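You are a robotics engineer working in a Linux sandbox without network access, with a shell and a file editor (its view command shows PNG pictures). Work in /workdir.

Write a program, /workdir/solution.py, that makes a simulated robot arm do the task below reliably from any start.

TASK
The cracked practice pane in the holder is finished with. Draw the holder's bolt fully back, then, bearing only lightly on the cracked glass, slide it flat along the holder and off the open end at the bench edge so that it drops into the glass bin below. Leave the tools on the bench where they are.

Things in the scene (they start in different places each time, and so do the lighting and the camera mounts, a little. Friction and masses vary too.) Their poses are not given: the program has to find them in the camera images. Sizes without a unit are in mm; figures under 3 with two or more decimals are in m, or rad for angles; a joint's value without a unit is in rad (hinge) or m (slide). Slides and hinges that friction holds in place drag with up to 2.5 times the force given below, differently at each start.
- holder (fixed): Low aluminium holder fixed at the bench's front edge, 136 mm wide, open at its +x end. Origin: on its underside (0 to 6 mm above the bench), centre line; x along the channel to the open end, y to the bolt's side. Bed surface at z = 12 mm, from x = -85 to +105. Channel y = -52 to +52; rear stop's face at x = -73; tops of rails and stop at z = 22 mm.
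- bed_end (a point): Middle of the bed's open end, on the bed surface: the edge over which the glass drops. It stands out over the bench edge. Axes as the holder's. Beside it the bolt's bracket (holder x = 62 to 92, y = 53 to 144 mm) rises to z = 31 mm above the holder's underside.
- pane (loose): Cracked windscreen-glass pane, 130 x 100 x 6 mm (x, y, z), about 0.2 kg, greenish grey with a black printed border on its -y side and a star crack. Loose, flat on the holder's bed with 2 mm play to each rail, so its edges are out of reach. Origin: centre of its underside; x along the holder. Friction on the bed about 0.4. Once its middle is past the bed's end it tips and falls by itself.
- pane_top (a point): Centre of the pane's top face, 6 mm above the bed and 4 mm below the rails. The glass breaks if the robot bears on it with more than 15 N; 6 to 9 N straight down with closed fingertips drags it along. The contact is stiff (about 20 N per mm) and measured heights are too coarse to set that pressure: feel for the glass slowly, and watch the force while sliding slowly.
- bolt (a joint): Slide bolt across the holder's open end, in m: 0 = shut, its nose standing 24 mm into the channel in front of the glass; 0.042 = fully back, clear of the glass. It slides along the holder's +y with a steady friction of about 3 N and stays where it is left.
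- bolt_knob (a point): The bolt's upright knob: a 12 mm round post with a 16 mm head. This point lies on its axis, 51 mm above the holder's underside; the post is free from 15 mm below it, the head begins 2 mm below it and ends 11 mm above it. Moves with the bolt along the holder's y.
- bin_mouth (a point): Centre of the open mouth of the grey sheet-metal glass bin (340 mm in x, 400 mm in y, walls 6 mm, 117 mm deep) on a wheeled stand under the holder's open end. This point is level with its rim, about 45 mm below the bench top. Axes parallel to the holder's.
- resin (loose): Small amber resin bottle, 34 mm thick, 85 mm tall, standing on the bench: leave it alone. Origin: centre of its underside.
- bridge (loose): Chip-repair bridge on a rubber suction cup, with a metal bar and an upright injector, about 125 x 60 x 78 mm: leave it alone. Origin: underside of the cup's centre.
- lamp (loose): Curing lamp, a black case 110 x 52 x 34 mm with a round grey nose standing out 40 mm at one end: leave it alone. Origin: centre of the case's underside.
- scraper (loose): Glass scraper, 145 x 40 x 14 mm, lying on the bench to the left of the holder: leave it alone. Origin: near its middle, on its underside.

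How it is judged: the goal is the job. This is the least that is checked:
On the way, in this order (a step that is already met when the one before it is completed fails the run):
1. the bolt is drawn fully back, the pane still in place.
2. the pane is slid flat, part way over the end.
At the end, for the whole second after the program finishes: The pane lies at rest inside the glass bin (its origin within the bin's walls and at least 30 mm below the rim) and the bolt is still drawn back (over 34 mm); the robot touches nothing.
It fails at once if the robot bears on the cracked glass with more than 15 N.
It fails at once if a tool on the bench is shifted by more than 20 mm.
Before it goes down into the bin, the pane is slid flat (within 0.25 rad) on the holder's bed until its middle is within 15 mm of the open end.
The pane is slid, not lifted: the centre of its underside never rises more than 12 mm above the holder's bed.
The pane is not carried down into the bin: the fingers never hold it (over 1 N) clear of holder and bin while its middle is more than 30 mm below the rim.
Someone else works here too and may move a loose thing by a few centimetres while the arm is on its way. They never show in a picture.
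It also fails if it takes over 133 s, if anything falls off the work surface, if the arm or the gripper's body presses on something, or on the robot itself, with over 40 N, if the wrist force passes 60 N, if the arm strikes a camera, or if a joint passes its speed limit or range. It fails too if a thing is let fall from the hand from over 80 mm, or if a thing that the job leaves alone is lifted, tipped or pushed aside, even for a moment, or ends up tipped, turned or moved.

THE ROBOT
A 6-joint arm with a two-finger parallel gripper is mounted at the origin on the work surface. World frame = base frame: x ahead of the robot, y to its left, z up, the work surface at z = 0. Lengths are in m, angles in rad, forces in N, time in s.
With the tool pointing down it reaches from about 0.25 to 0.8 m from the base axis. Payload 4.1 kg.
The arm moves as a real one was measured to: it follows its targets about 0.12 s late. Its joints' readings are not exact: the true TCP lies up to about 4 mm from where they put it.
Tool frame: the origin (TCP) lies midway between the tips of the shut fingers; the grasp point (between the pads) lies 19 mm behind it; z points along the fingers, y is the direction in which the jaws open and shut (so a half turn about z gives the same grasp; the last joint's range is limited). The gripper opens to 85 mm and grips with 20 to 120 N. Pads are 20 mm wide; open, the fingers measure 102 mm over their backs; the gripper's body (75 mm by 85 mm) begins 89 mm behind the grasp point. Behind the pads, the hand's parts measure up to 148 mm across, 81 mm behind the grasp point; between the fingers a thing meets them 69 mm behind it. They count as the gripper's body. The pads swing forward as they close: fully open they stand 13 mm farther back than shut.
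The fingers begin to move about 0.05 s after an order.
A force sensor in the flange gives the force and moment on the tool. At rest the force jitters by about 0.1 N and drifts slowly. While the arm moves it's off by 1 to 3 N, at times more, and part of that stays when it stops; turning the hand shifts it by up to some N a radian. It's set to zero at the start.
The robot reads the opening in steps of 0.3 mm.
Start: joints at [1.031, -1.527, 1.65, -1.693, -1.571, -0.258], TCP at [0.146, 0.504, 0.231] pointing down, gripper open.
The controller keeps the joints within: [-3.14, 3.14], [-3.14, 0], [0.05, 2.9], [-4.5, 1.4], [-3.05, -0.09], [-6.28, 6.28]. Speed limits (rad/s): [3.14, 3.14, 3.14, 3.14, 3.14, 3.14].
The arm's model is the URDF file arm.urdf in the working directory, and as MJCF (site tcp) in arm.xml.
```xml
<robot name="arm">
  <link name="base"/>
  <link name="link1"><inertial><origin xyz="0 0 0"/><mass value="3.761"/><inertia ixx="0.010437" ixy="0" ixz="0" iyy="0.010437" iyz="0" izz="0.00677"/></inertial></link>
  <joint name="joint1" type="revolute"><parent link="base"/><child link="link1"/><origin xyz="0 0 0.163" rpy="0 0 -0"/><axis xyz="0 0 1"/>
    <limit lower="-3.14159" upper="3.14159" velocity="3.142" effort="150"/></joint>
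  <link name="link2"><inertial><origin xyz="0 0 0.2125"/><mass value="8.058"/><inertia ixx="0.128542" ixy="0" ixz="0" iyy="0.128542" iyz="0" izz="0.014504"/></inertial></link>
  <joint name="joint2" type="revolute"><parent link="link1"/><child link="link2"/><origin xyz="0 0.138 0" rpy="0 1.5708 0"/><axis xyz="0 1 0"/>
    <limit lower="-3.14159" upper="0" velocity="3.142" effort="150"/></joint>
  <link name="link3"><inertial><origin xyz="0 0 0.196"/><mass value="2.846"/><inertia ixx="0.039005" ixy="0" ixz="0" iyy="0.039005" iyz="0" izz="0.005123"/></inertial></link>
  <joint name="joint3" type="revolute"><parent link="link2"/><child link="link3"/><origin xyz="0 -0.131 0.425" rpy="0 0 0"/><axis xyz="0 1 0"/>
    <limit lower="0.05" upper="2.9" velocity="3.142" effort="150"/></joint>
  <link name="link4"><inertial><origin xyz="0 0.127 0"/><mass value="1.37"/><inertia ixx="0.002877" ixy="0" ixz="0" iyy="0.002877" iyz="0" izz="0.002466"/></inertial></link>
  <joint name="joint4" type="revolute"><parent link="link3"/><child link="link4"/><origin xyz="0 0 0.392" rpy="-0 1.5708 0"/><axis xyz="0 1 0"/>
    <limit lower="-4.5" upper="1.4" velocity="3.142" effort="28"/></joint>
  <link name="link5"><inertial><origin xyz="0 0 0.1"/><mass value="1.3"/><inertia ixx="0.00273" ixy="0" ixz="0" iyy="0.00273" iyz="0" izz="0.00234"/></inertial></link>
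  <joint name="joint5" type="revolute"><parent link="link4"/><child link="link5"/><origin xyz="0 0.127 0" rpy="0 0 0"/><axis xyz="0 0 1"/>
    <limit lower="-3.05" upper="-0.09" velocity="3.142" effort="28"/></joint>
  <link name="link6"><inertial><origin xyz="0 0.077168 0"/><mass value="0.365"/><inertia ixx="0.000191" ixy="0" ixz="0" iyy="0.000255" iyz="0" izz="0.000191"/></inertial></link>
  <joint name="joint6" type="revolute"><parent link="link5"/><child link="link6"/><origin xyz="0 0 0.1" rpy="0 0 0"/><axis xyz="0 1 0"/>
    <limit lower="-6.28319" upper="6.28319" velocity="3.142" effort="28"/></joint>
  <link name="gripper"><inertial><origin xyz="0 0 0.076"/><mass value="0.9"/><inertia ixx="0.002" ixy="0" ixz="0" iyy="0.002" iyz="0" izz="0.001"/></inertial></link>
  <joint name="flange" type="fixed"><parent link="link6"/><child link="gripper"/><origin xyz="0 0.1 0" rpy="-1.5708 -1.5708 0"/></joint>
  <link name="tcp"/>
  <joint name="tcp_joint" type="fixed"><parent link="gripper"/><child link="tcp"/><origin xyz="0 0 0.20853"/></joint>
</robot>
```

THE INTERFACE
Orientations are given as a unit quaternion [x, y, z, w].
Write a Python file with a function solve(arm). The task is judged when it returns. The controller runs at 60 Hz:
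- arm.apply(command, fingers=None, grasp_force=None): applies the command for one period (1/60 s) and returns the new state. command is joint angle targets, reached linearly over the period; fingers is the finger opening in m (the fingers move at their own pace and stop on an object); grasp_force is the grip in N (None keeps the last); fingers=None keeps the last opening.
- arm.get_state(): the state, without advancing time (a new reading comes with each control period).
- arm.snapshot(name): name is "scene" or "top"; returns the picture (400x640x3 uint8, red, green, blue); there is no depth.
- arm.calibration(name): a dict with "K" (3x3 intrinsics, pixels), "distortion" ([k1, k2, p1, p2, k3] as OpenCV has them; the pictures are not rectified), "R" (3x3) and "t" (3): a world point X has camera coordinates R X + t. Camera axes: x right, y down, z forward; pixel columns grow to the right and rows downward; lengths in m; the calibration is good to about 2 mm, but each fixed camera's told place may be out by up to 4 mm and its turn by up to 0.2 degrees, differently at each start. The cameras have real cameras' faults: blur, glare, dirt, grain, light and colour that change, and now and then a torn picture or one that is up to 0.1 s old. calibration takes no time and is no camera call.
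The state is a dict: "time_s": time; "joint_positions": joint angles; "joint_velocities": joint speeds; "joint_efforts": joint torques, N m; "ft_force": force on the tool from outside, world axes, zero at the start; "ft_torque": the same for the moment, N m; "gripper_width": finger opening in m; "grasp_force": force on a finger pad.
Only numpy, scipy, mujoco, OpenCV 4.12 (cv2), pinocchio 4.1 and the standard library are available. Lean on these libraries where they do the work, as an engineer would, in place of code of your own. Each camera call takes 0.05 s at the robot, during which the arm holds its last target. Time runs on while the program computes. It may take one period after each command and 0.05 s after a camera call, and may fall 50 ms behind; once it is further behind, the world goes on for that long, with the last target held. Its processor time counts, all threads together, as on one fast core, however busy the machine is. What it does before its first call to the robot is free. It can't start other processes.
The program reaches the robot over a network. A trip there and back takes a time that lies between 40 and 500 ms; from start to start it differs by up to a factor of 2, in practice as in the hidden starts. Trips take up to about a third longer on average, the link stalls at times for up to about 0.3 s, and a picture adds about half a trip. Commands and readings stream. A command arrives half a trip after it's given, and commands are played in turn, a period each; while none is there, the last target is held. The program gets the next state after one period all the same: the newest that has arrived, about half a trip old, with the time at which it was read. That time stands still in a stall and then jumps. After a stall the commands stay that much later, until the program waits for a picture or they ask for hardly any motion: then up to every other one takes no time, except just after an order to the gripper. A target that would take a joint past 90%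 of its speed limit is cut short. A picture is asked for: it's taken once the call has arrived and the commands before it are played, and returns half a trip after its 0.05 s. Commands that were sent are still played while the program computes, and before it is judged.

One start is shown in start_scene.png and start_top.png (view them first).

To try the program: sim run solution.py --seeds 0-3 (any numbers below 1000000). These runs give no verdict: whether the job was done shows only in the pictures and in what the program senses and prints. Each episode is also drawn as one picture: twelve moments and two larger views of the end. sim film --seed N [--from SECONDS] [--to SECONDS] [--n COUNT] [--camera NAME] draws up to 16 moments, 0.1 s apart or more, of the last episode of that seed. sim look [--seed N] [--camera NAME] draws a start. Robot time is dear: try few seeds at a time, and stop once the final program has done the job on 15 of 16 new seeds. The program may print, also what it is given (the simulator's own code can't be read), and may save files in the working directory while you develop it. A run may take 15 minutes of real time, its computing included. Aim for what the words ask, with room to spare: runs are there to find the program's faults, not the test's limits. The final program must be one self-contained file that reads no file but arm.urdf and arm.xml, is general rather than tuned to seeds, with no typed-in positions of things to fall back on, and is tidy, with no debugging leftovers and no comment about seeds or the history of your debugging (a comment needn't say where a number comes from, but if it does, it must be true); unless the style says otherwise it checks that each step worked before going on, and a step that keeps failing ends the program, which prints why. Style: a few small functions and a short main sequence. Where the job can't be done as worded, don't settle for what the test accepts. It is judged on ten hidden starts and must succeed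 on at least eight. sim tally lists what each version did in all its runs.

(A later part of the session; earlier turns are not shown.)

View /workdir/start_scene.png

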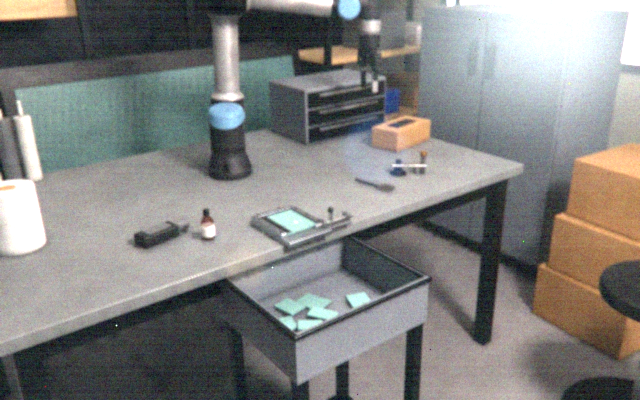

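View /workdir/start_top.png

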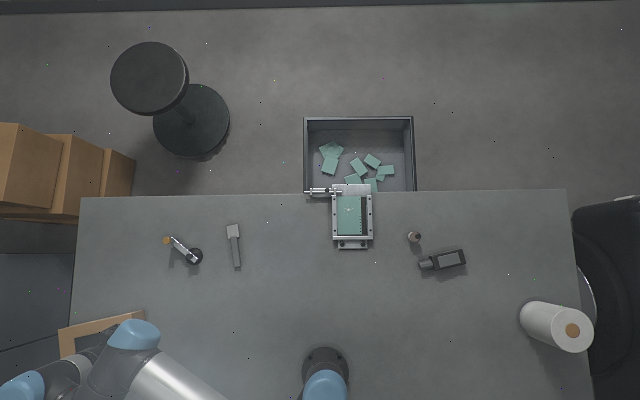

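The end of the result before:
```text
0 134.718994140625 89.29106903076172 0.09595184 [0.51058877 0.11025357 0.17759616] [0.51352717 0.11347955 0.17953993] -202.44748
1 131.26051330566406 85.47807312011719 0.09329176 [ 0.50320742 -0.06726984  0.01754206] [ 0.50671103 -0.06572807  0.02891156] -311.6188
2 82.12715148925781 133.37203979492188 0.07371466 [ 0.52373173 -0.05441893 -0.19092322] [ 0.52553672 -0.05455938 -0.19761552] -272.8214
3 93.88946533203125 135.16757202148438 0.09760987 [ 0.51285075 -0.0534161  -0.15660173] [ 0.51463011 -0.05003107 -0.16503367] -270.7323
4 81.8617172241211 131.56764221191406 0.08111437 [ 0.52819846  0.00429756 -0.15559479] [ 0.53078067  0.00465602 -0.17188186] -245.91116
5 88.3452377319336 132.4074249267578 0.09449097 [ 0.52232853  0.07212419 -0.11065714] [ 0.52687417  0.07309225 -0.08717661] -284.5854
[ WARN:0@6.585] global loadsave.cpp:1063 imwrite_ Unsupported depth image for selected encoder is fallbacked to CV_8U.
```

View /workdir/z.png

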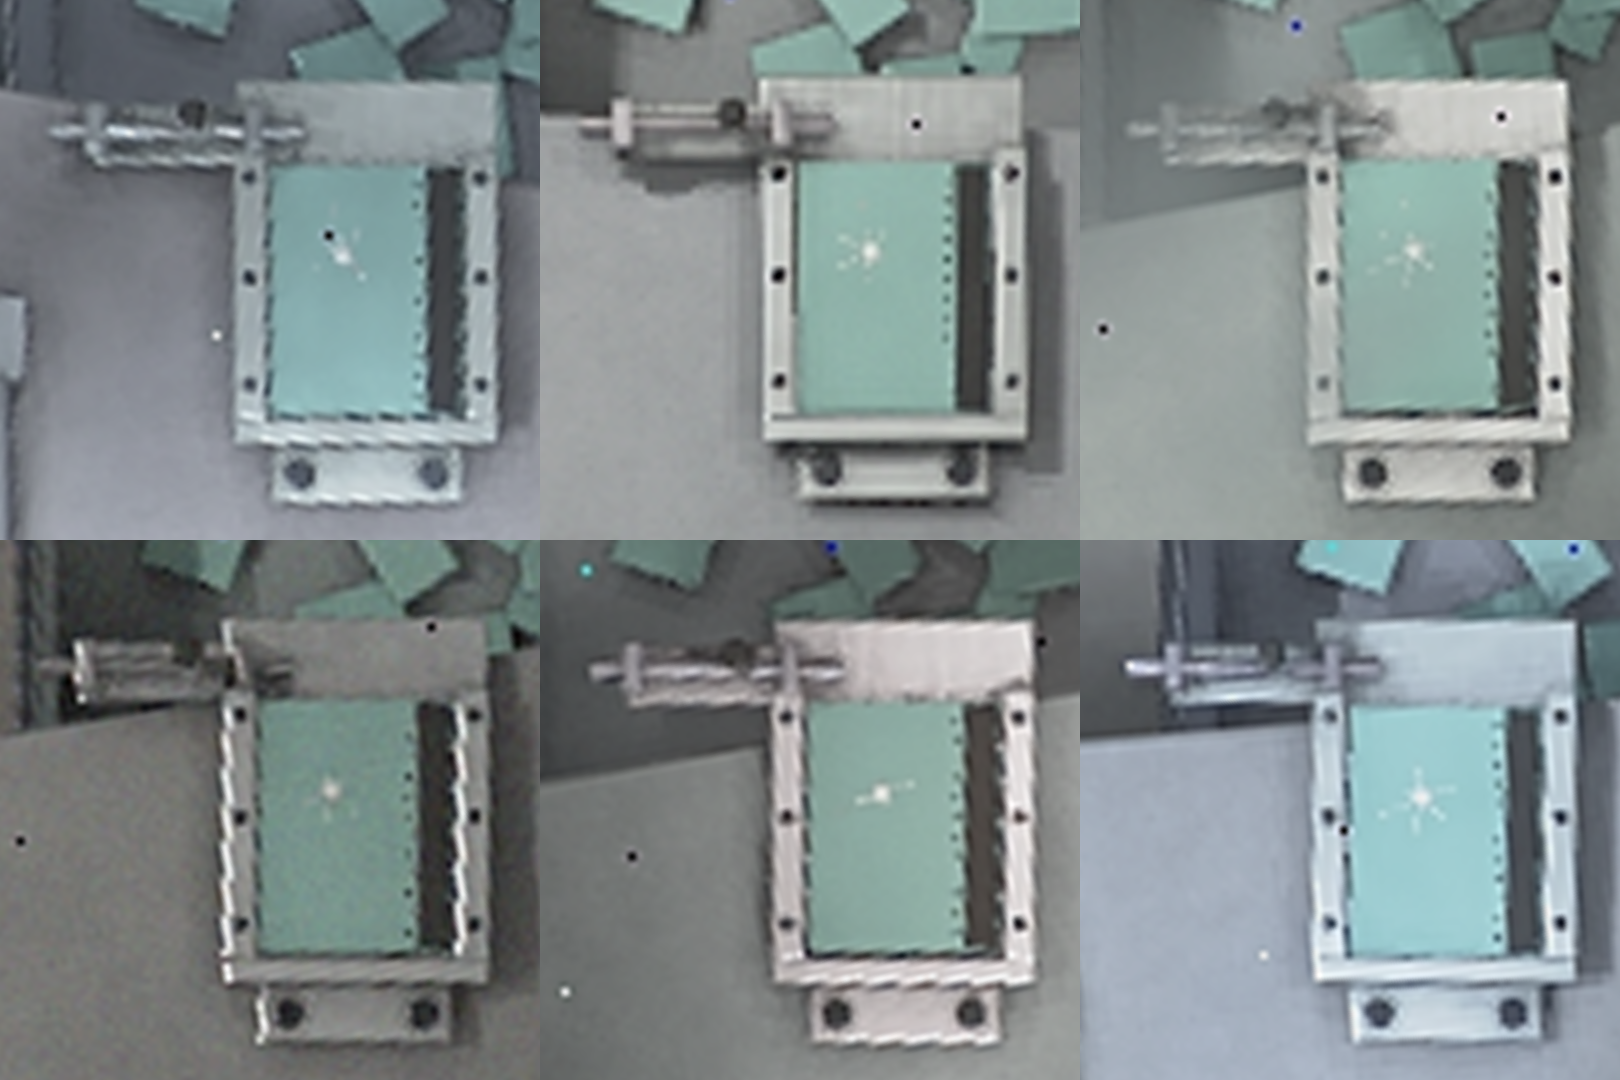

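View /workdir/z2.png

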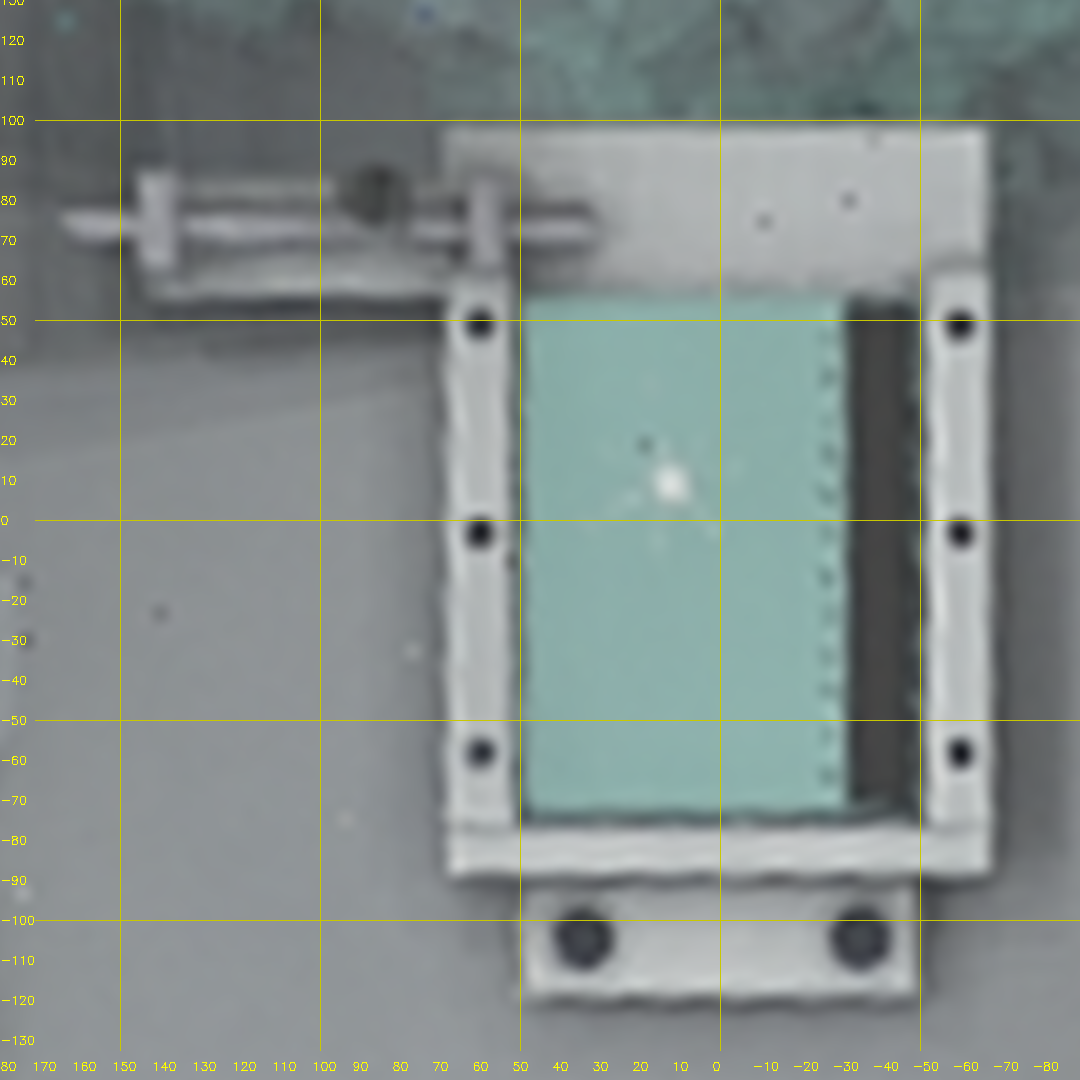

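```bash
cd /workdir; cat > log_tail.py <<'E'

import pickle as _pk, os as _os
_solve=solve
class _Log:
    def __init__(s,a): s.a=a; s.rows=[]; s.ims=[]
    def apply(s,c,fingers=None,grasp_force=None):
        st=s.a.apply(c,fingers,grasp_force); s.rows.append((np.array(c),fingers,st)); return st
    def get_state(s): return s.a.get_state()
    def snapshot(s,n):
        im=s.a.snapshot(n); s.ims.append((n,len(s.rows),im)); return im
    def calibration(s,n): return s.a.calibration(n)
def solve(arm):
    L=_Log(arm); cal={n:arm.calibration(n) for n in('top','scene')}
    try: _solve(L)
    finally:
        tag='%04d'%(abs(cal['top']['t'][2])*1e5%1e4)
        print('log',tag)
        _pk.dump(dict(rows=L.rows,ims=L.ims,cal=cal),open(f'data/r{tag}.pkl','wb'))
E
cat > exp.py <<'E'
import cv2, mujoco, numpy as np
from scipy.optimize import minimize
from scipy.ndimage import map_coordinates
from scipy.spatial.transform import Rotation
DT=1/60
def proj(c,X):
    Y=X@c['R'].T+c['t']; return (Y@c['K'].T)[...,:2]/Y[...,2:]
def hw(p,P):
    c,s=np.cos(p[2]),np.sin(p[2]);P=np.asarray(P,float)
    return np.stack([p[0]+c*P[...,0]-s*P[...,1],p[1]+s*P[...,0]+c*P[...,1],P[...,2]+.003],-1)
def find(arm):
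    c=arm.calibration('top');im=np.median([arm.snapshot('top') for _ in range(3)],0).astype(np.float32)
    xs=np.arange(.8,.3,-.002);ys=np.arange(.3,-.3,-.002)
    X=np.stack(list(np.meshgrid(xs,ys,indexing='ij'))+[np.full((len(xs),len(ys)),.021)],-1)
    u=proj(c,X).astype(np.float32);o=cv2.remap(im,u[...,0],u[...,1],1)
    g=(o[...,1]-o[...,0])/(o[...,1]+o[...,0]+1); g=cv2.GaussianBlur(g,(0,0),1); g-=np.median(g)
    n,l,st,ce=cv2.connectedComponentsWithStats((g>.05).astype(np.uint8))
    k=1+np.argmax(st[1:,4]);P=X[l==k][:,:2]
    (cx,cy),(w,h),a=cv2.minAreaRect(P.astype(np.float32)*1000); a=np.radians((a+45)%90-45)
    p=np.array([cx/1000,cy/1000,a]); p[:2]=hw(p,[.004,-.01,0])[:2]
    gray=im.mean(2); bh=cv2.GaussianBlur(gray,(0,0),2)-cv2.GaussianBlur(gray,(0,0),.7)
    S=np.array([[x,y,.022] for x in(-.055,0,.052) for y in(-.06,.06)])
    f=lambda q:-map_coordinates(bh,proj(c,hw(q/[1000,1000,100],S))[:,::-1].T,order=1).sum()
    return minimize(f,p*[1000,1000,100],method='Powell').x/[1000,1000,100]
m=mujoco.MjModel.from_xml_path('arm.xml');d=mujoco.MjData(m)
def fk(q):
    d.qpos[:]=q;mujoco.mj_kinematics(m,d);return d.site_xpos[0].copy(),d.site_xmat[0].reshape(3,3).copy()
def Rz(y): return Rotation.from_euler('z',y).as_matrix()@np.diag([1,-1,-1.])
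def ik(q,p,R):
    q=q.copy();J=np.zeros((6,6))
    for _ in range(3):
        a,b=fk(q);mujoco.mj_comPos(m,d);mujoco.mj_jacSite(m,d,J[:3],J[3:],0)
        q+=np.linalg.solve(J,np.r_[p-a,Rotation.from_matrix(R@b.T).as_rotvec()])
    return q
class H:
    def __init__(s,arm):
        s.arm=arm;s.s=arm.get_state();s.q=s.s['joint_positions'].copy();s.p,R=fk(s.q);s.yaw=np.arctan2(R[1,0],R[0,0])
    def step(s,p,f=None):
        s.p=np.array(p);s.q=ik(s.q,s.p,Rz(s.yaw));s.s=s.arm.apply(s.q,f,20)
    def move(s,p,T,yaw=None,f=None):
        p0,y0=s.p,s.yaw;n=int(T*60)
        for i in range(1,n+1):
            u=i/n;u=u**3*(10-15*u+6*u*u)
            if yaw is not None:s.yaw=y0+u*(yaw-y0)
            s.step(p0+u*(p-p0),f)
    def wait(s,T,f=None):
        for _ in range(int(T*60)):s.step(s.p,f)
def solve(arm):
    P=find(arm);h=H(arm);print(P,h.yaw)
    yaw=P[2]+np.pi*np.round((h.yaw-1.0-P[2])/np.pi);print(yaw)
    ex=np.array([np.cos(P[2]),np.sin(P[2]),0]);ey=np.array([-ex[1],ex[0],0]);ez=np.array([0,0,1.])
    h.move(hw(P,[.077,.094,.12]),3.5,yaw,.06)
    h.move(hw(P,[.077,.094,.043]),2);h.wait(1.5)
    for w in np.linspace(.06,0,120):h.step(h.p,w)
    h.wait(1.5);print('grip',h.s['gripper_width'],h.s['ft_force'])
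    h.move(h.p+.02*ey,2.5);h.wait(1);f0=h.s['ft_force'];print(f0)
    for i in range(60*18):
        h.step(h.p+ey*.0012*DT)
        if abs((h.s['ft_force']-f0)@ey)>8:break
    print('stop after',i*DT*1.2);h.wait(1.5);print(h.s['ft_force'])
    h.move(h.p-.001*ey,.5);h.wait(1.5,.05)
    h.move(h.p+.07*ez,1.5);h.move(hw(P,[-.045,0,.11]),2,f=0)
    h.move(hw(P,[-.045,0,.028]),2.5);h.wait(1.5);f0=h.s['ft_force']
    for i in range(60*40):
        h.step(h.p-ez*.0005*DT)
        if (h.s['ft_force']-f0)[2]>2.5:break
    print('touch',h.p,h.s['ft_force']-f0);h.wait(2);print(h.s['ft_force']-f0)
    for i in range(60*3):
        h.step(h.p+ez*np.clip((h.s['ft_force']-f0)[2]-7,-5,10)*.00004*DT)
    for i in range(60*27):
        h.step(h.p+ez*np.clip((h.s['ft_force']-f0)[2]-7,-5,10)*.00004*DT+ex*.005*DT*min(1,i/60))
    h.wait(1);h.move(h.p+.02*ez,3);h.wait(1);h.move(h.p+.1*ez,2);h.wait(1)
    h.move(np.array([.3,.4,.2]),3);h.wait(1);arm.snapshot('top')
E
cat exp.py log_tail.py > dev.py; time sim run dev.py --seeds 0; ls pics
```

```text
seed 0: ran (101.46 s, 0.08 s of it while the program computed)
  peaks (forces smoothed over 0.04 s; joint_speed as a share of its limit): {'wrist_N': 20.41, 'joint_speed': 0.24}
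  printed:
    [ 0.52346414 -0.05401416 -0.19123575] 1.289031675221096
    -0.19123574917572309
    grip 0.014060999999999999 [  6.14116573 -16.4594454    9.17281283]
    [  6.56392952 -17.12875649   8.32391667]
    stop after 7.22
    [  3.01912499 -27.80419931  10.31126564]
    touch [ 0.47928449 -0.04546091  0.01974167] [-1.21944929  0.92629227  2.66627631]
    [-3.43900698  1.0151237   7.52195246]
    log 9669
seed 0 drawn, picture: /workdir/pics/film_7_0.png
1 run
film_7_0.png

real	2m6.786s
user	0m0.042s
sys	0m0.000s
```

View /workdir/pics/film_7_0.png

```bash
cd /workdir; python -c "import matplotlib" ; cat > pl.py <<'E'
import sys,pickle,numpy as np,cv2
from exp import fk,m,d
import mujoco
def load(tag):
    D=pickle.load(open(f'data/r{tag}.pkl','rb'));R=D['rows']
    o=dict(D=D,t=np.array([r[2]['time_s'] for r in R]),qc=np.array([r[0] for r in R]))
    for k,n in dict(q='joint_positions',F='ft_force',M='ft_torque',w='gripper_width',g='grasp_force',tau='joint_efforts',v='joint_velocities').items(): o[k]=np.array([r[2][n] for r in R])
    o['pc']=np.array([fk(q)[0] for q in o['qc']]);o['p']=np.array([fk(q)[0] for q in o['q']]);o['k']=np.arange(len(R))/60
    return o
def plot(x,panels,fn='z.png',W=1700,Hh=210):
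    ims=[];cols=[(0,0,220),(0,150,0),(220,0,0),(0,160,200),(160,0,160),(0,0,0)]
    for name,Y in panels:
        Y=np.asarray(Y).reshape(len(x),-1);im=np.full((Hh,W,3),255,np.uint8);lo,hi=Y.min(),Y.max()+1e-9
        X=60+(x-x[0])/(x[-1]-x[0])*(W-70);f=lambda y:Hh-15-(y-lo)/(hi-lo)*(Hh-25)
        def ticks(a,b,n):
            s=10**np.floor(np.log10((b-a)/n));s*=[k for k in(1,2,5,10) if (b-a)/(s*k)<=n][0];return np.arange(np.ceil(a/s)*s,b,s)
        for v in ticks(lo,hi,9): cv2.line(im,(60,int(f(v))),(W,int(f(v))),(225,)*3);cv2.putText(im,'%.4g'%round(v,6),(0,int(f(v))+4),0,.4,0)
        for v in ticks(x[0],x[-1],30): u=int(np.interp(v,[x[0],x[-1]],[60,W-10]));cv2.line(im,(u,0),(u,Hh-12),(225,)*3);cv2.putText(im,'%.4g'%v,(u-8,Hh-2),0,.4,0)
        for j in range(Y.shape[1]): cv2.polylines(im,[np.c_[X,f(Y[:,j])].astype(np.int32)],False,cols[j])
        cv2.putText(im,name,(70,14),0,.5,0);ims.append(im)
    cv2.imwrite(fn,np.vstack(ims))
def show(tag,a=0,b=999,fn='z.png'):
    o=load(tag);s=(o['k']>=a)&(o['k']<=b)
    plot(o['k'][s],[('F',o['F'][s]),('M',o['M'][s]),('pc-p mm',np.clip((o['pc']-o['p'])[s]*1e3,-3,3)),('p-p0 mm',(o['p'][s]-o['p'][s][0])*1e3),('w mm, g',np.c_[o['w']*1e3,o['g']][s]),('t-k',(o['t']-o['k'])[s])],fn)
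if __name__=='__main__': show(sys.argv[1],*map(float,sys.argv[2:4]),*sys.argv[4:])
E
python pl.py 9669 0 999 z.png
```

View /workdir/z.png

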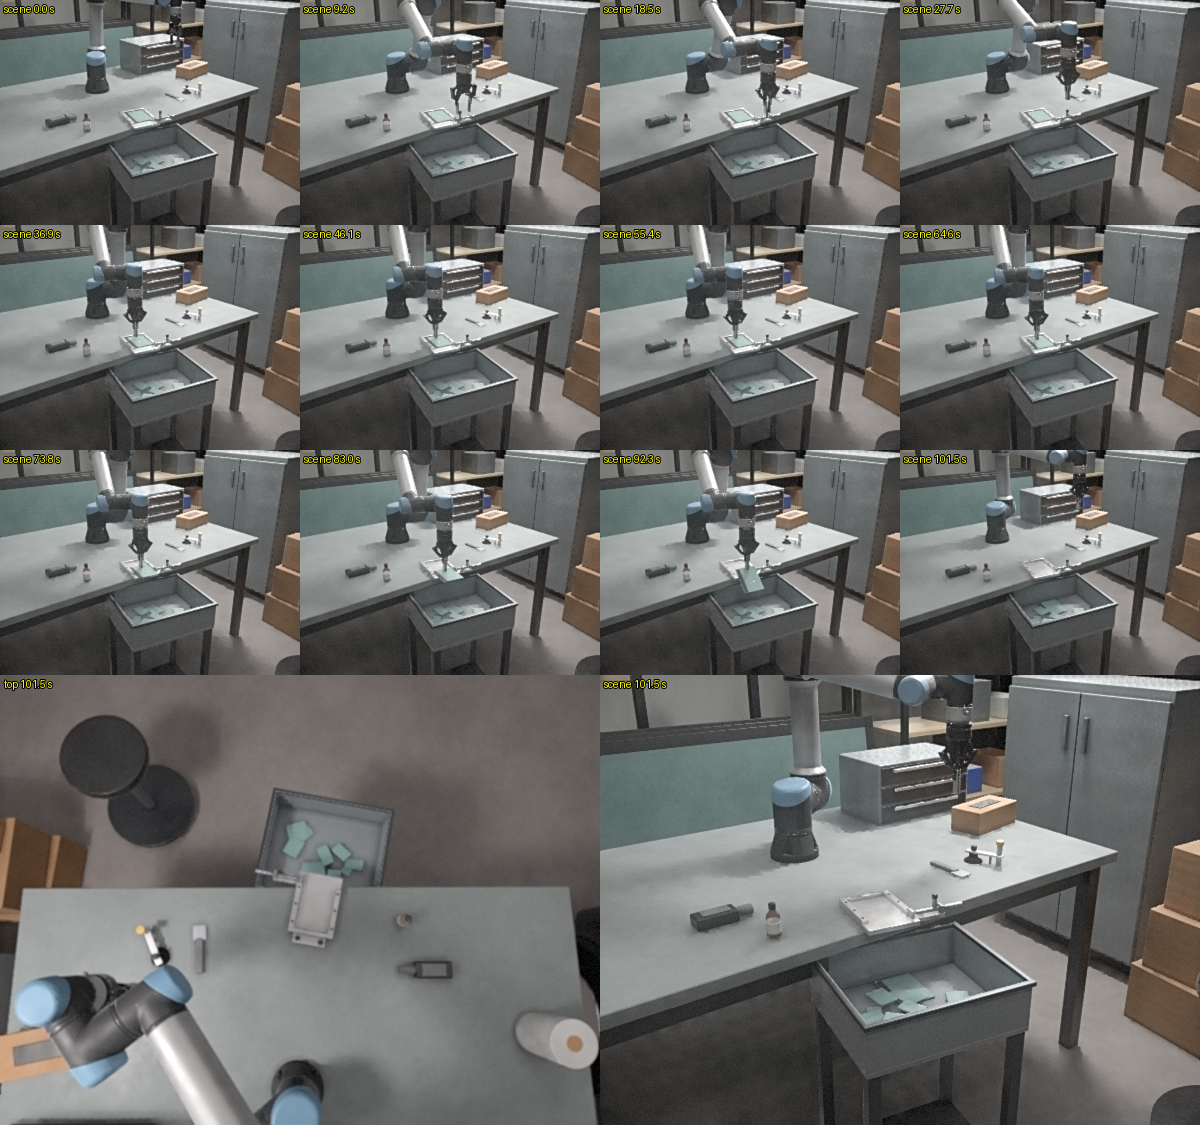

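```text
Traceback (most recent call last):
  File "<string>", line 1, in <module>
    import matplotlib
ModuleNotFoundError: No module named 'matplotlib'
```

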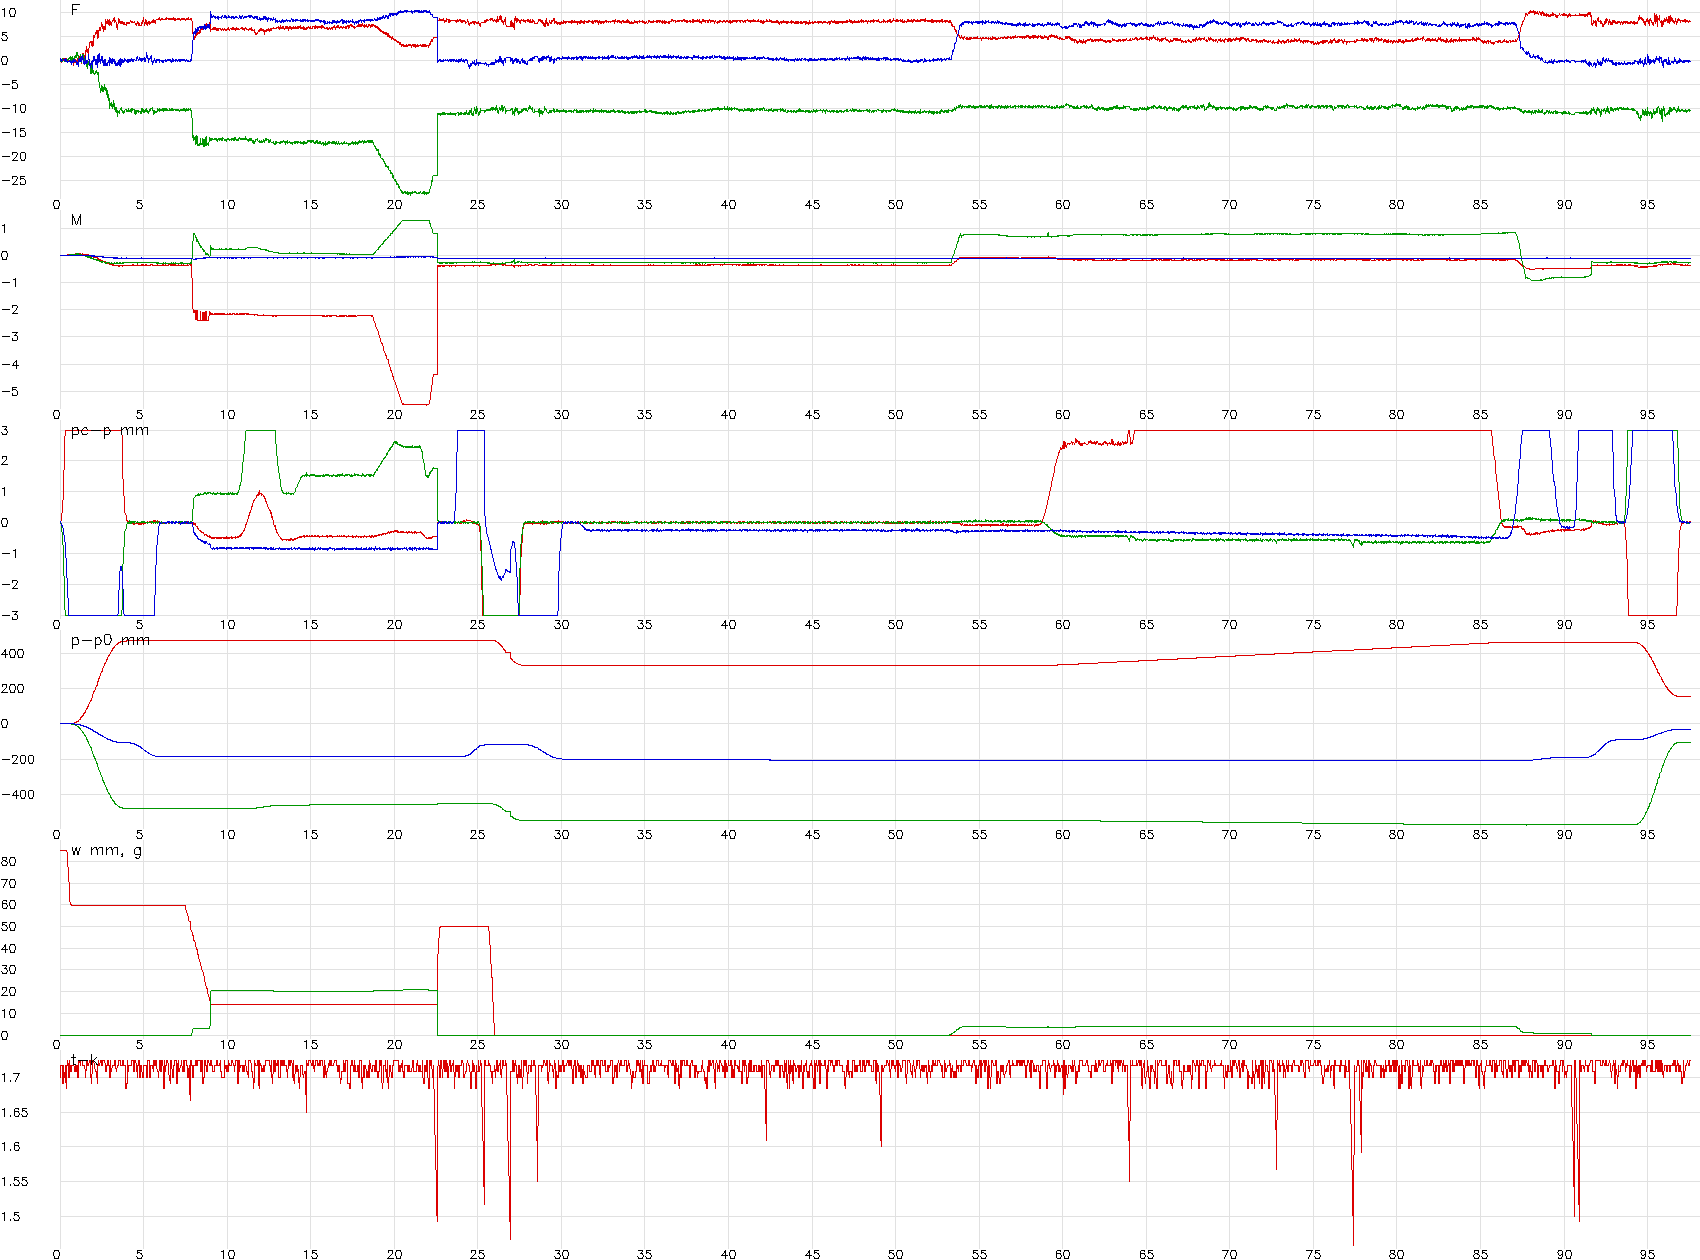

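```bash
cd /workdir; sim film --seed 0 --from 88 --to 94.5 --n 16 --camera scene; python pl.py 9669 6 24 z.png;  python pl.py 9669 52 93 z2.png; python - <<'E'
from pl import *
o=load('9669')
for k in list(range(53*60,55*60,6))+list(range(60*60,88*60,120))+list(range(87*60,92*60,20)): print(round(k/60,2),o['F'][k].round(2),o['M'][k].round(3),round(o['g'][k],2),(o['pc'][k]*1e3).round(2),(o['p'][k]*1e3).round(2))
E
```

View /workdir/z.png

View /workdir/z2.png

```text
picture: /workdir/pics/part_0_0.png
53.0 [ 7.880e+00 -1.043e+01  1.000e-02] [-0.367 -0.274 -0.12 ] 0.0 [479.28 -45.46  20.01] [479.3  -45.46  20.29]
53.1 [  8.24 -10.73   0.4 ] [-0.367 -0.265 -0.107] 0.0 [479.28 -45.46  19.96] [479.28 -45.44  20.2 ]
53.2 [  7.99 -10.51   0.29] [-0.371 -0.269 -0.113] 0.0 [479.28 -45.46  19.91] [479.27 -45.46  20.15]
53.3 [  7.9  -10.45   0.21] [-0.364 -0.27  -0.116] 0.03 [479.28 -45.46  19.86] [479.29 -45.45  20.14]
53.4 [  7.17 -10.56   1.63] [-0.318 -0.062 -0.123] 0.74 [479.28 -45.46  19.81] [479.3  -45.47  20.09]
53.5 [  6.91 -10.27   2.49] [-0.283  0.066 -0.114] 1.15 [479.28 -45.46  19.76] [479.3  -45.46  20.1 ]
53.6 [  6.04 -10.43   3.75] [-0.232  0.254 -0.111] 1.78 [479.28 -45.46  19.74] [479.3  -45.46  20.07]
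53.7 [ 5.3  -9.77  5.2 ] [-0.168  0.472 -0.116] 2.55 [479.28 -45.46  19.74] [479.27 -45.45  20.01]
53.8 [ 5.2  -9.82  6.33] [-0.11   0.668 -0.107] 3.16 [479.28 -45.46  19.74] [479.27 -45.47  20.03]
53.9 [ 4.52 -9.22  7.13] [-0.079  0.811 -0.115] 3.68 [479.28 -45.46  19.74] [479.32 -45.49  20.04]
54.0 [ 4.57 -9.45  7.91] [-0.091  0.723 -0.118] 3.77 [479.28 -45.46  19.74] [479.35 -45.49  20.02]
54.1 [ 4.8  -9.86  7.72] [-0.091  0.758 -0.114] 3.84 [479.28 -45.46  19.74] [479.39 -45.48  20.02]
54.2 [ 4.45 -9.66  7.87] [-0.081  0.761 -0.111] 3.84 [479.28 -45.46  19.74] [479.39 -45.49  20.05]
54.3 [ 4.37 -9.82  7.77] [-0.081  0.763 -0.11 ] 3.84 [479.28 -45.46  19.74] [479.35 -45.5   20.01]
54.4 [ 4.58 -9.62  7.95] [-0.083  0.758 -0.108] 3.84 [479.28 -45.46  19.74] [479.36 -45.49  20.02]
54.5 [ 4.42 -9.47  7.76] [-0.077  0.762 -0.117] 3.84 [479.28 -45.46  19.74] [479.38 -45.48  20.02]
54.6 [ 4.52 -9.62  7.89] [-0.074  0.761 -0.117] 3.85 [479.28 -45.46  19.74] [479.35 -45.48  20.  ]
54.7 [ 4.73 -9.64  7.82] [-0.082  0.766 -0.116] 3.84 [479.28 -45.46  19.74] [479.37 -45.52  20.03]
54.8 [ 4.67 -9.75  7.78] [-0.083  0.76  -0.106] 3.84 [479.28 -45.46  19.74] [479.36 -45.49  20.  ]
54.9 [ 4.55 -9.58  7.6 ] [-0.083  0.759 -0.109] 3.84 [479.28 -45.46  19.74] [479.36 -45.5   20.01]
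60.0 [ 4.37 -9.89  6.77] [-0.155  0.726 -0.112] 3.6 [483.99 -46.37  19.76] [481.53 -45.93  20.06]
62.0 [  4.01 -10.53   7.44] [-0.188  0.762 -0.116] 3.77 [493.81 -48.27  19.76] [491.25 -47.85  20.07]
64.0 [ 4.06 -9.73  7.55] [-0.164  0.744 -0.125] 3.7 [503.62 -50.17  19.77] [500.31 -49.58  20.08]
66.0 [  4.39 -10.07   7.48] [-0.174  0.757 -0.117] 3.79 [513.44 -52.07  19.77] [510.25 -51.5   20.08]
68.0 [ 4.24 -9.82  6.82] [-0.171  0.765 -0.114] 3.78 [523.26 -53.97  19.77] [520.13 -53.43  20.11]
70.0 [  4.42 -10.13   7.11] [-0.17   0.781 -0.113] 3.85 [533.08 -55.88  19.79] [529.88 -55.28  20.15]
72.0 [ 4.08 -9.82  7.77] [-0.169  0.771 -0.116] 3.83 [542.9  -57.78  19.8 ] [539.77 -57.21  20.17]
74.0 [ 3.97 -9.9   7.46] [-0.173  0.768 -0.118] 3.81 [552.71 -59.68  19.81] [549.56 -59.12  20.21]
76.0 [ 3.69 -9.46  6.98] [-0.169  0.788 -0.119] 3.84 [562.53 -61.58  19.82] [559.32 -61.01  20.21]
78.0 [  4.14 -10.18   7.95] [-0.171  0.782 -0.124] 3.86 [572.35 -63.48  19.84] [568.81 -62.85  20.25]
80.0 [ 4.11 -8.99  8.12] [-0.156  0.777 -0.116] 3.83 [582.17 -65.38  19.85] [578.66 -64.74  20.3 ]
82.0 [ 4.26 -9.34  7.44] [-0.16   0.752 -0.115] 3.72 [591.98 -67.28  19.89] [588.47 -66.64  20.33]
84.0 [  4.19 -10.26   7.43] [-0.18   0.761 -0.117] 3.78 [601.8  -69.18  19.88] [598.12 -68.53  20.35]
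86.0 [ 3.74 -9.97  7.6 ] [-0.167  0.81  -0.109] 3.94 [609.33 -70.64  19.88] [608.05 -70.42  20.38]
87.0 [ 3.84 -9.89  7.49] [-0.167  0.842 -0.119] 3.98 [609.33 -70.64  20.47] [609.47 -70.68  20.41]
87.33 [  5.34 -10.46   5.34] [-0.267  0.398 -0.11 ] 2.68 [609.33 -70.64  22.32] [609.47 -70.71  20.43]
87.67 [  9.02 -10.41   1.49] [-0.432 -0.701 -0.116] 1.13 [609.33 -70.64  25.48] [609.63 -70.76  21.54]
88.0 [ 10.12 -10.97   0.93] [-0.511 -0.901 -0.114] 0.99 [609.33 -70.64  29.47] [609.71 -70.75  23.95]
88.33 [  9.9  -10.76   0.74] [-0.497 -0.928 -0.113] 0.89 [609.33 -70.64  33.53] [609.7  -70.75  27.71]
88.67 [  9.27 -10.52   0.5 ] [-0.496 -0.902 -0.108] 0.82 [609.33 -70.64  36.91] [609.65 -70.74  31.47]
89.0 [  9.53 -10.43  -0.68] [-0.491 -0.85  -0.1  ] 0.74 [609.33 -70.64  39.04] [609.64 -70.73  35.23]
89.33 [  9.64 -11.01  -0.33] [-0.486 -0.83  -0.116] 0.68 [609.33 -70.64  39.83] [609.6  -70.72  38.23]
89.67 [  9.34 -10.88  -0.1 ] [-0.486 -0.806 -0.103] 0.65 [609.33 -70.64  39.88] [609.56 -70.71  39.59]
90.0 [  9.53 -10.61  -0.26] [-0.492 -0.813 -0.11 ] 0.63 [609.33 -70.64  39.88] [609.58 -70.7   40.05]
90.33 [  9.44 -10.99  -0.22] [-0.487 -0.812 -0.118] 0.64 [609.33 -70.64  39.88] [609.58 -70.72  40.07]
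90.67 [  9.42 -10.95  -0.4 ] [-0.483 -0.808 -0.11 ] 0.64 [609.33 -70.64  40.15] [609.56 -70.71  40.05]
91.0 [  9.27 -10.86  -0.34] [-0.486 -0.815 -0.109] 0.64 [609.33 -70.64  48.55] [609.59 -70.69  40.06]
91.33 [  9.31 -10.92  -0.25] [-0.478 -0.788 -0.111] 0.62 [609.33 -70.64  71.63] [609.53 -70.72  40.44]
91.67 [  7.4  -10.42  -0.95] [-0.368 -0.238 -0.101] 0.0 [609.33 -70.64 102.23] [609.34 -70.63  49.24]
```

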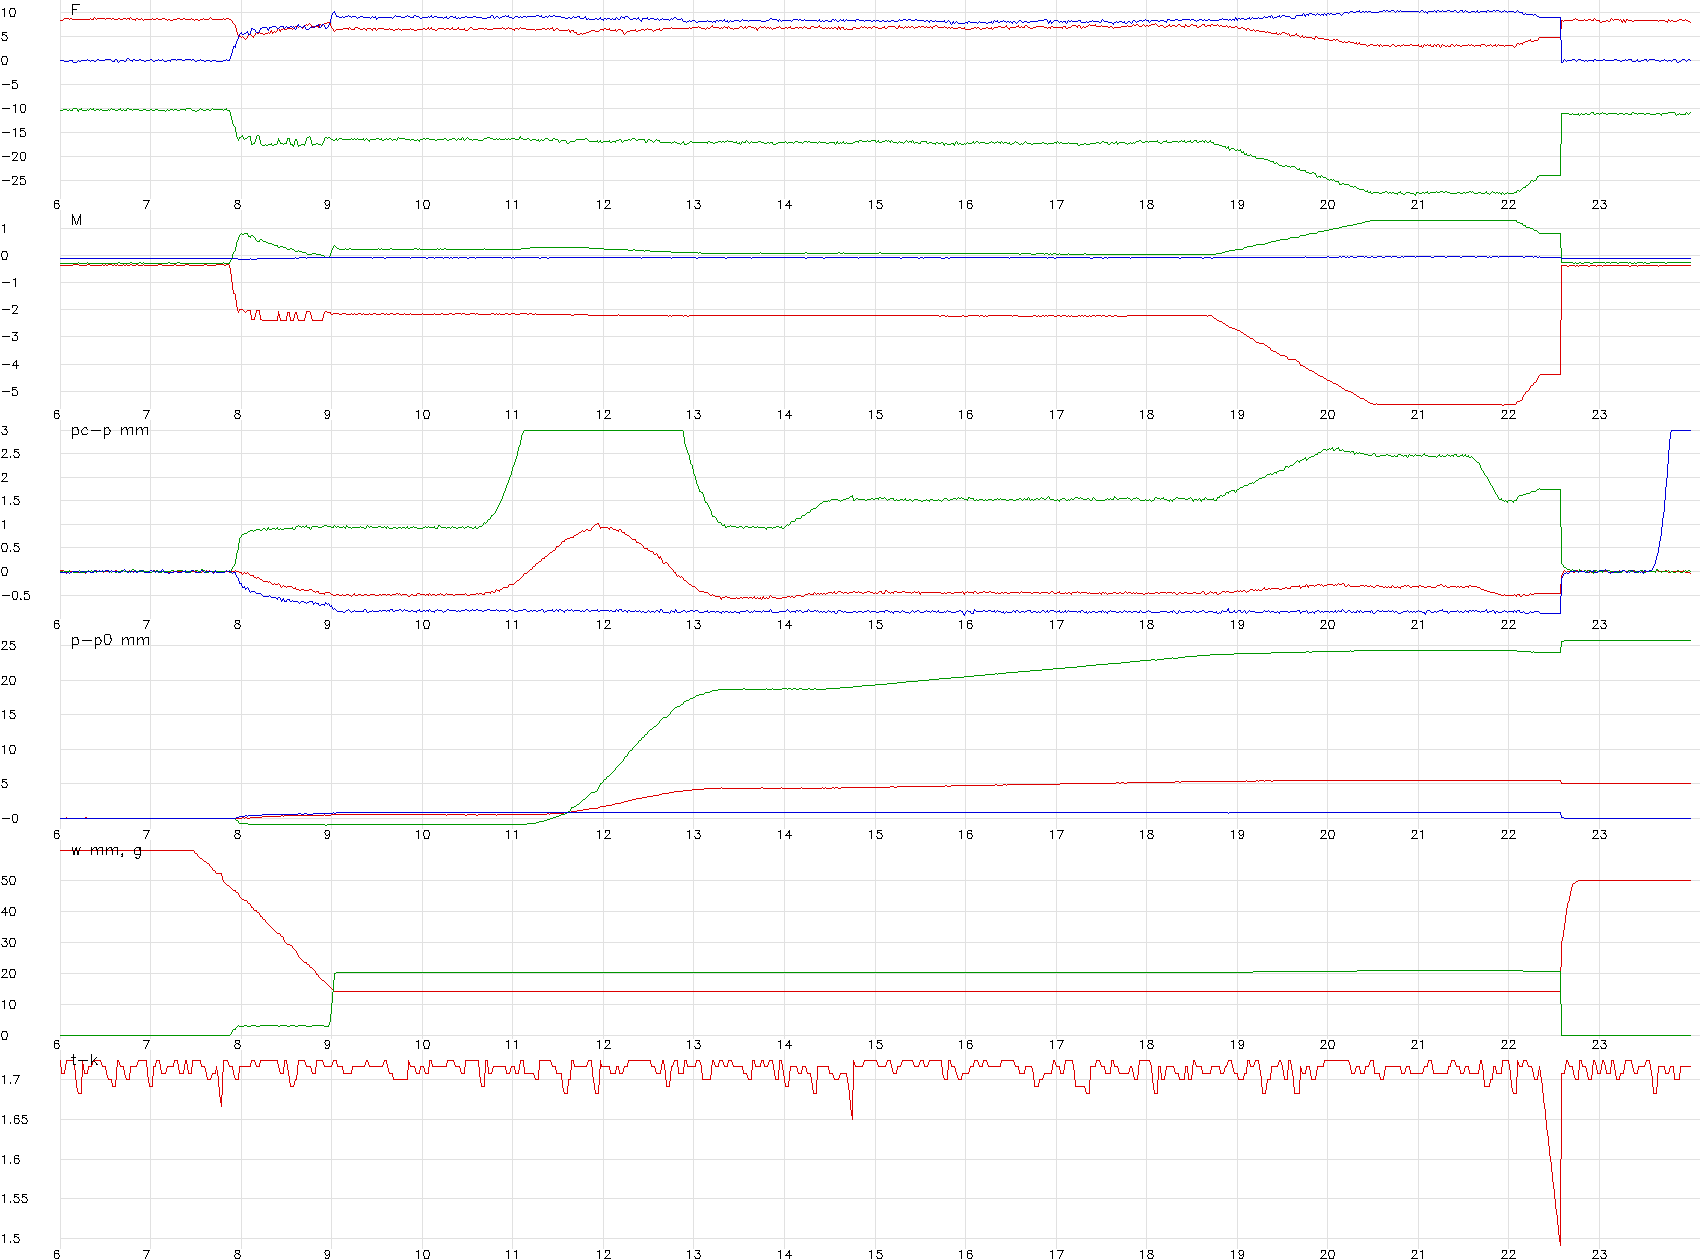

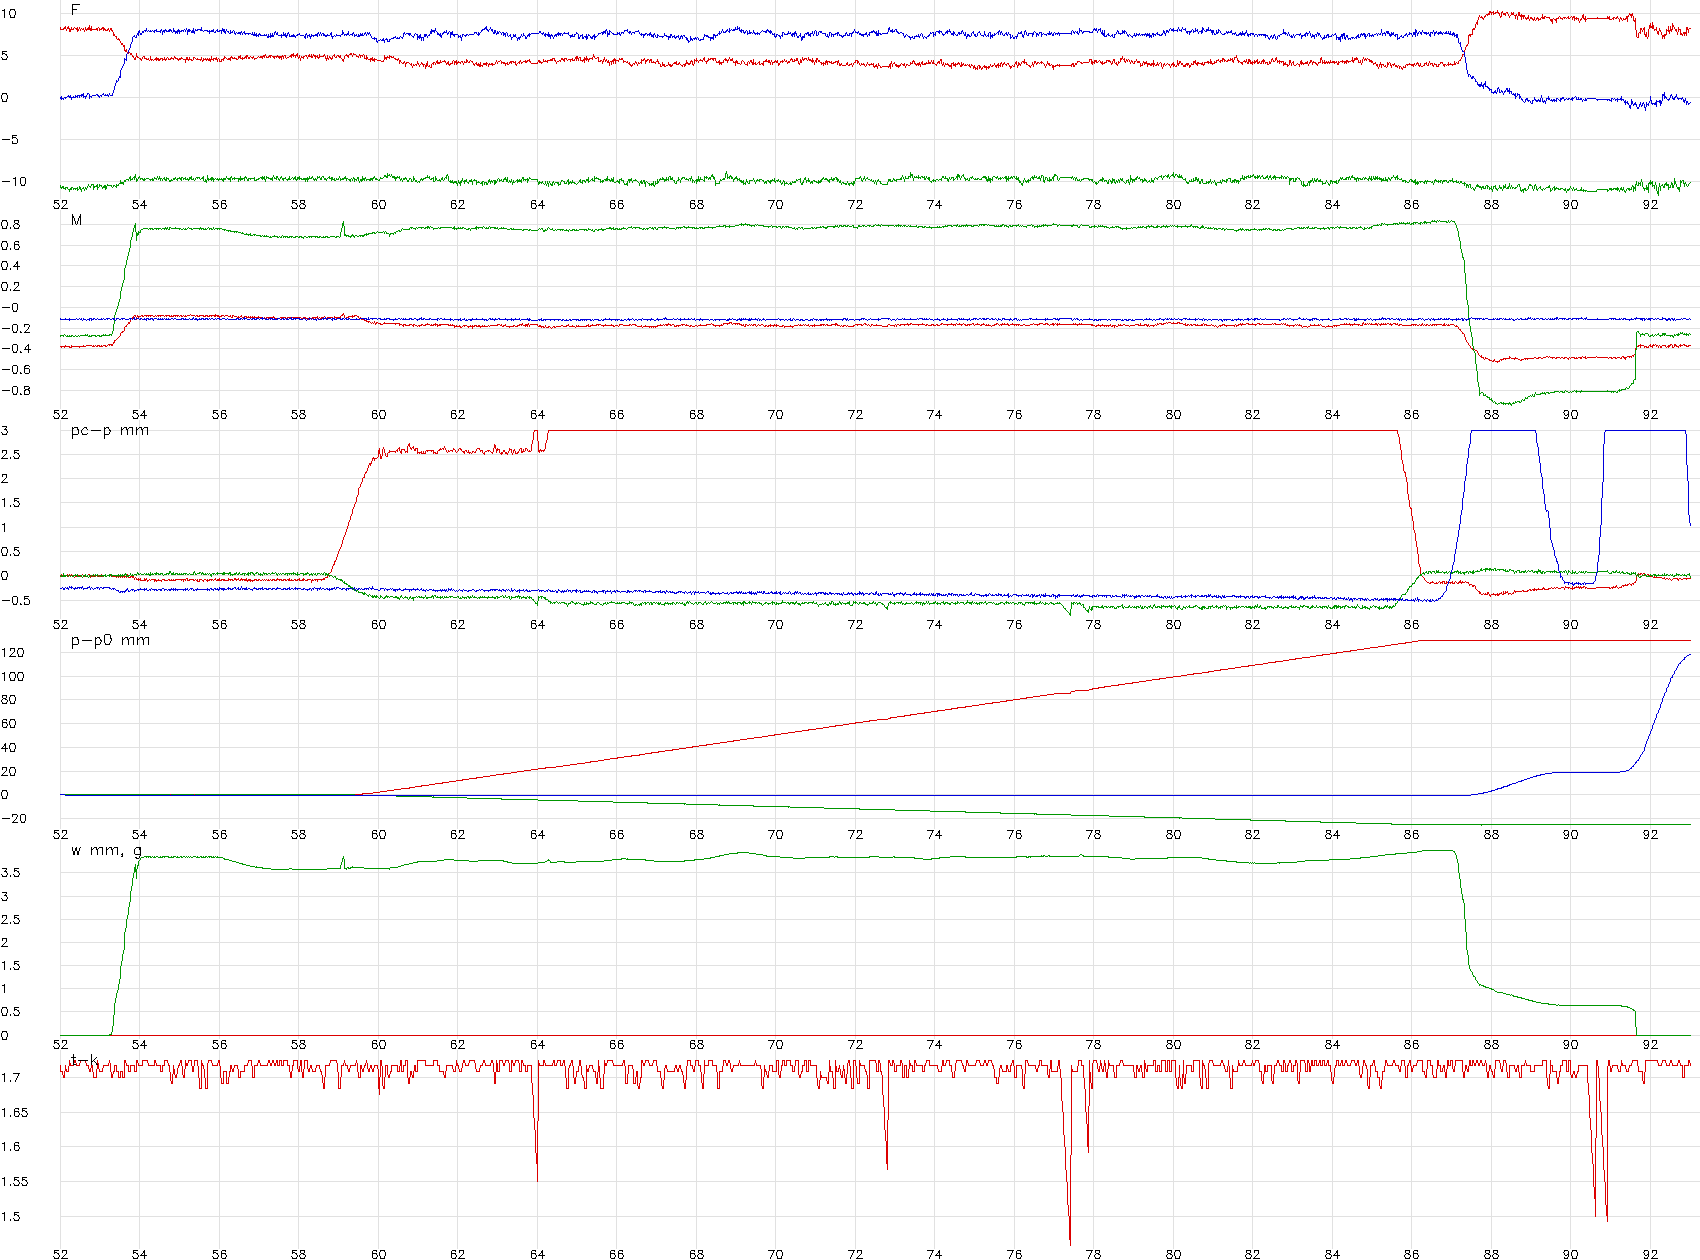

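View /workdir/pics/part_0_0.png

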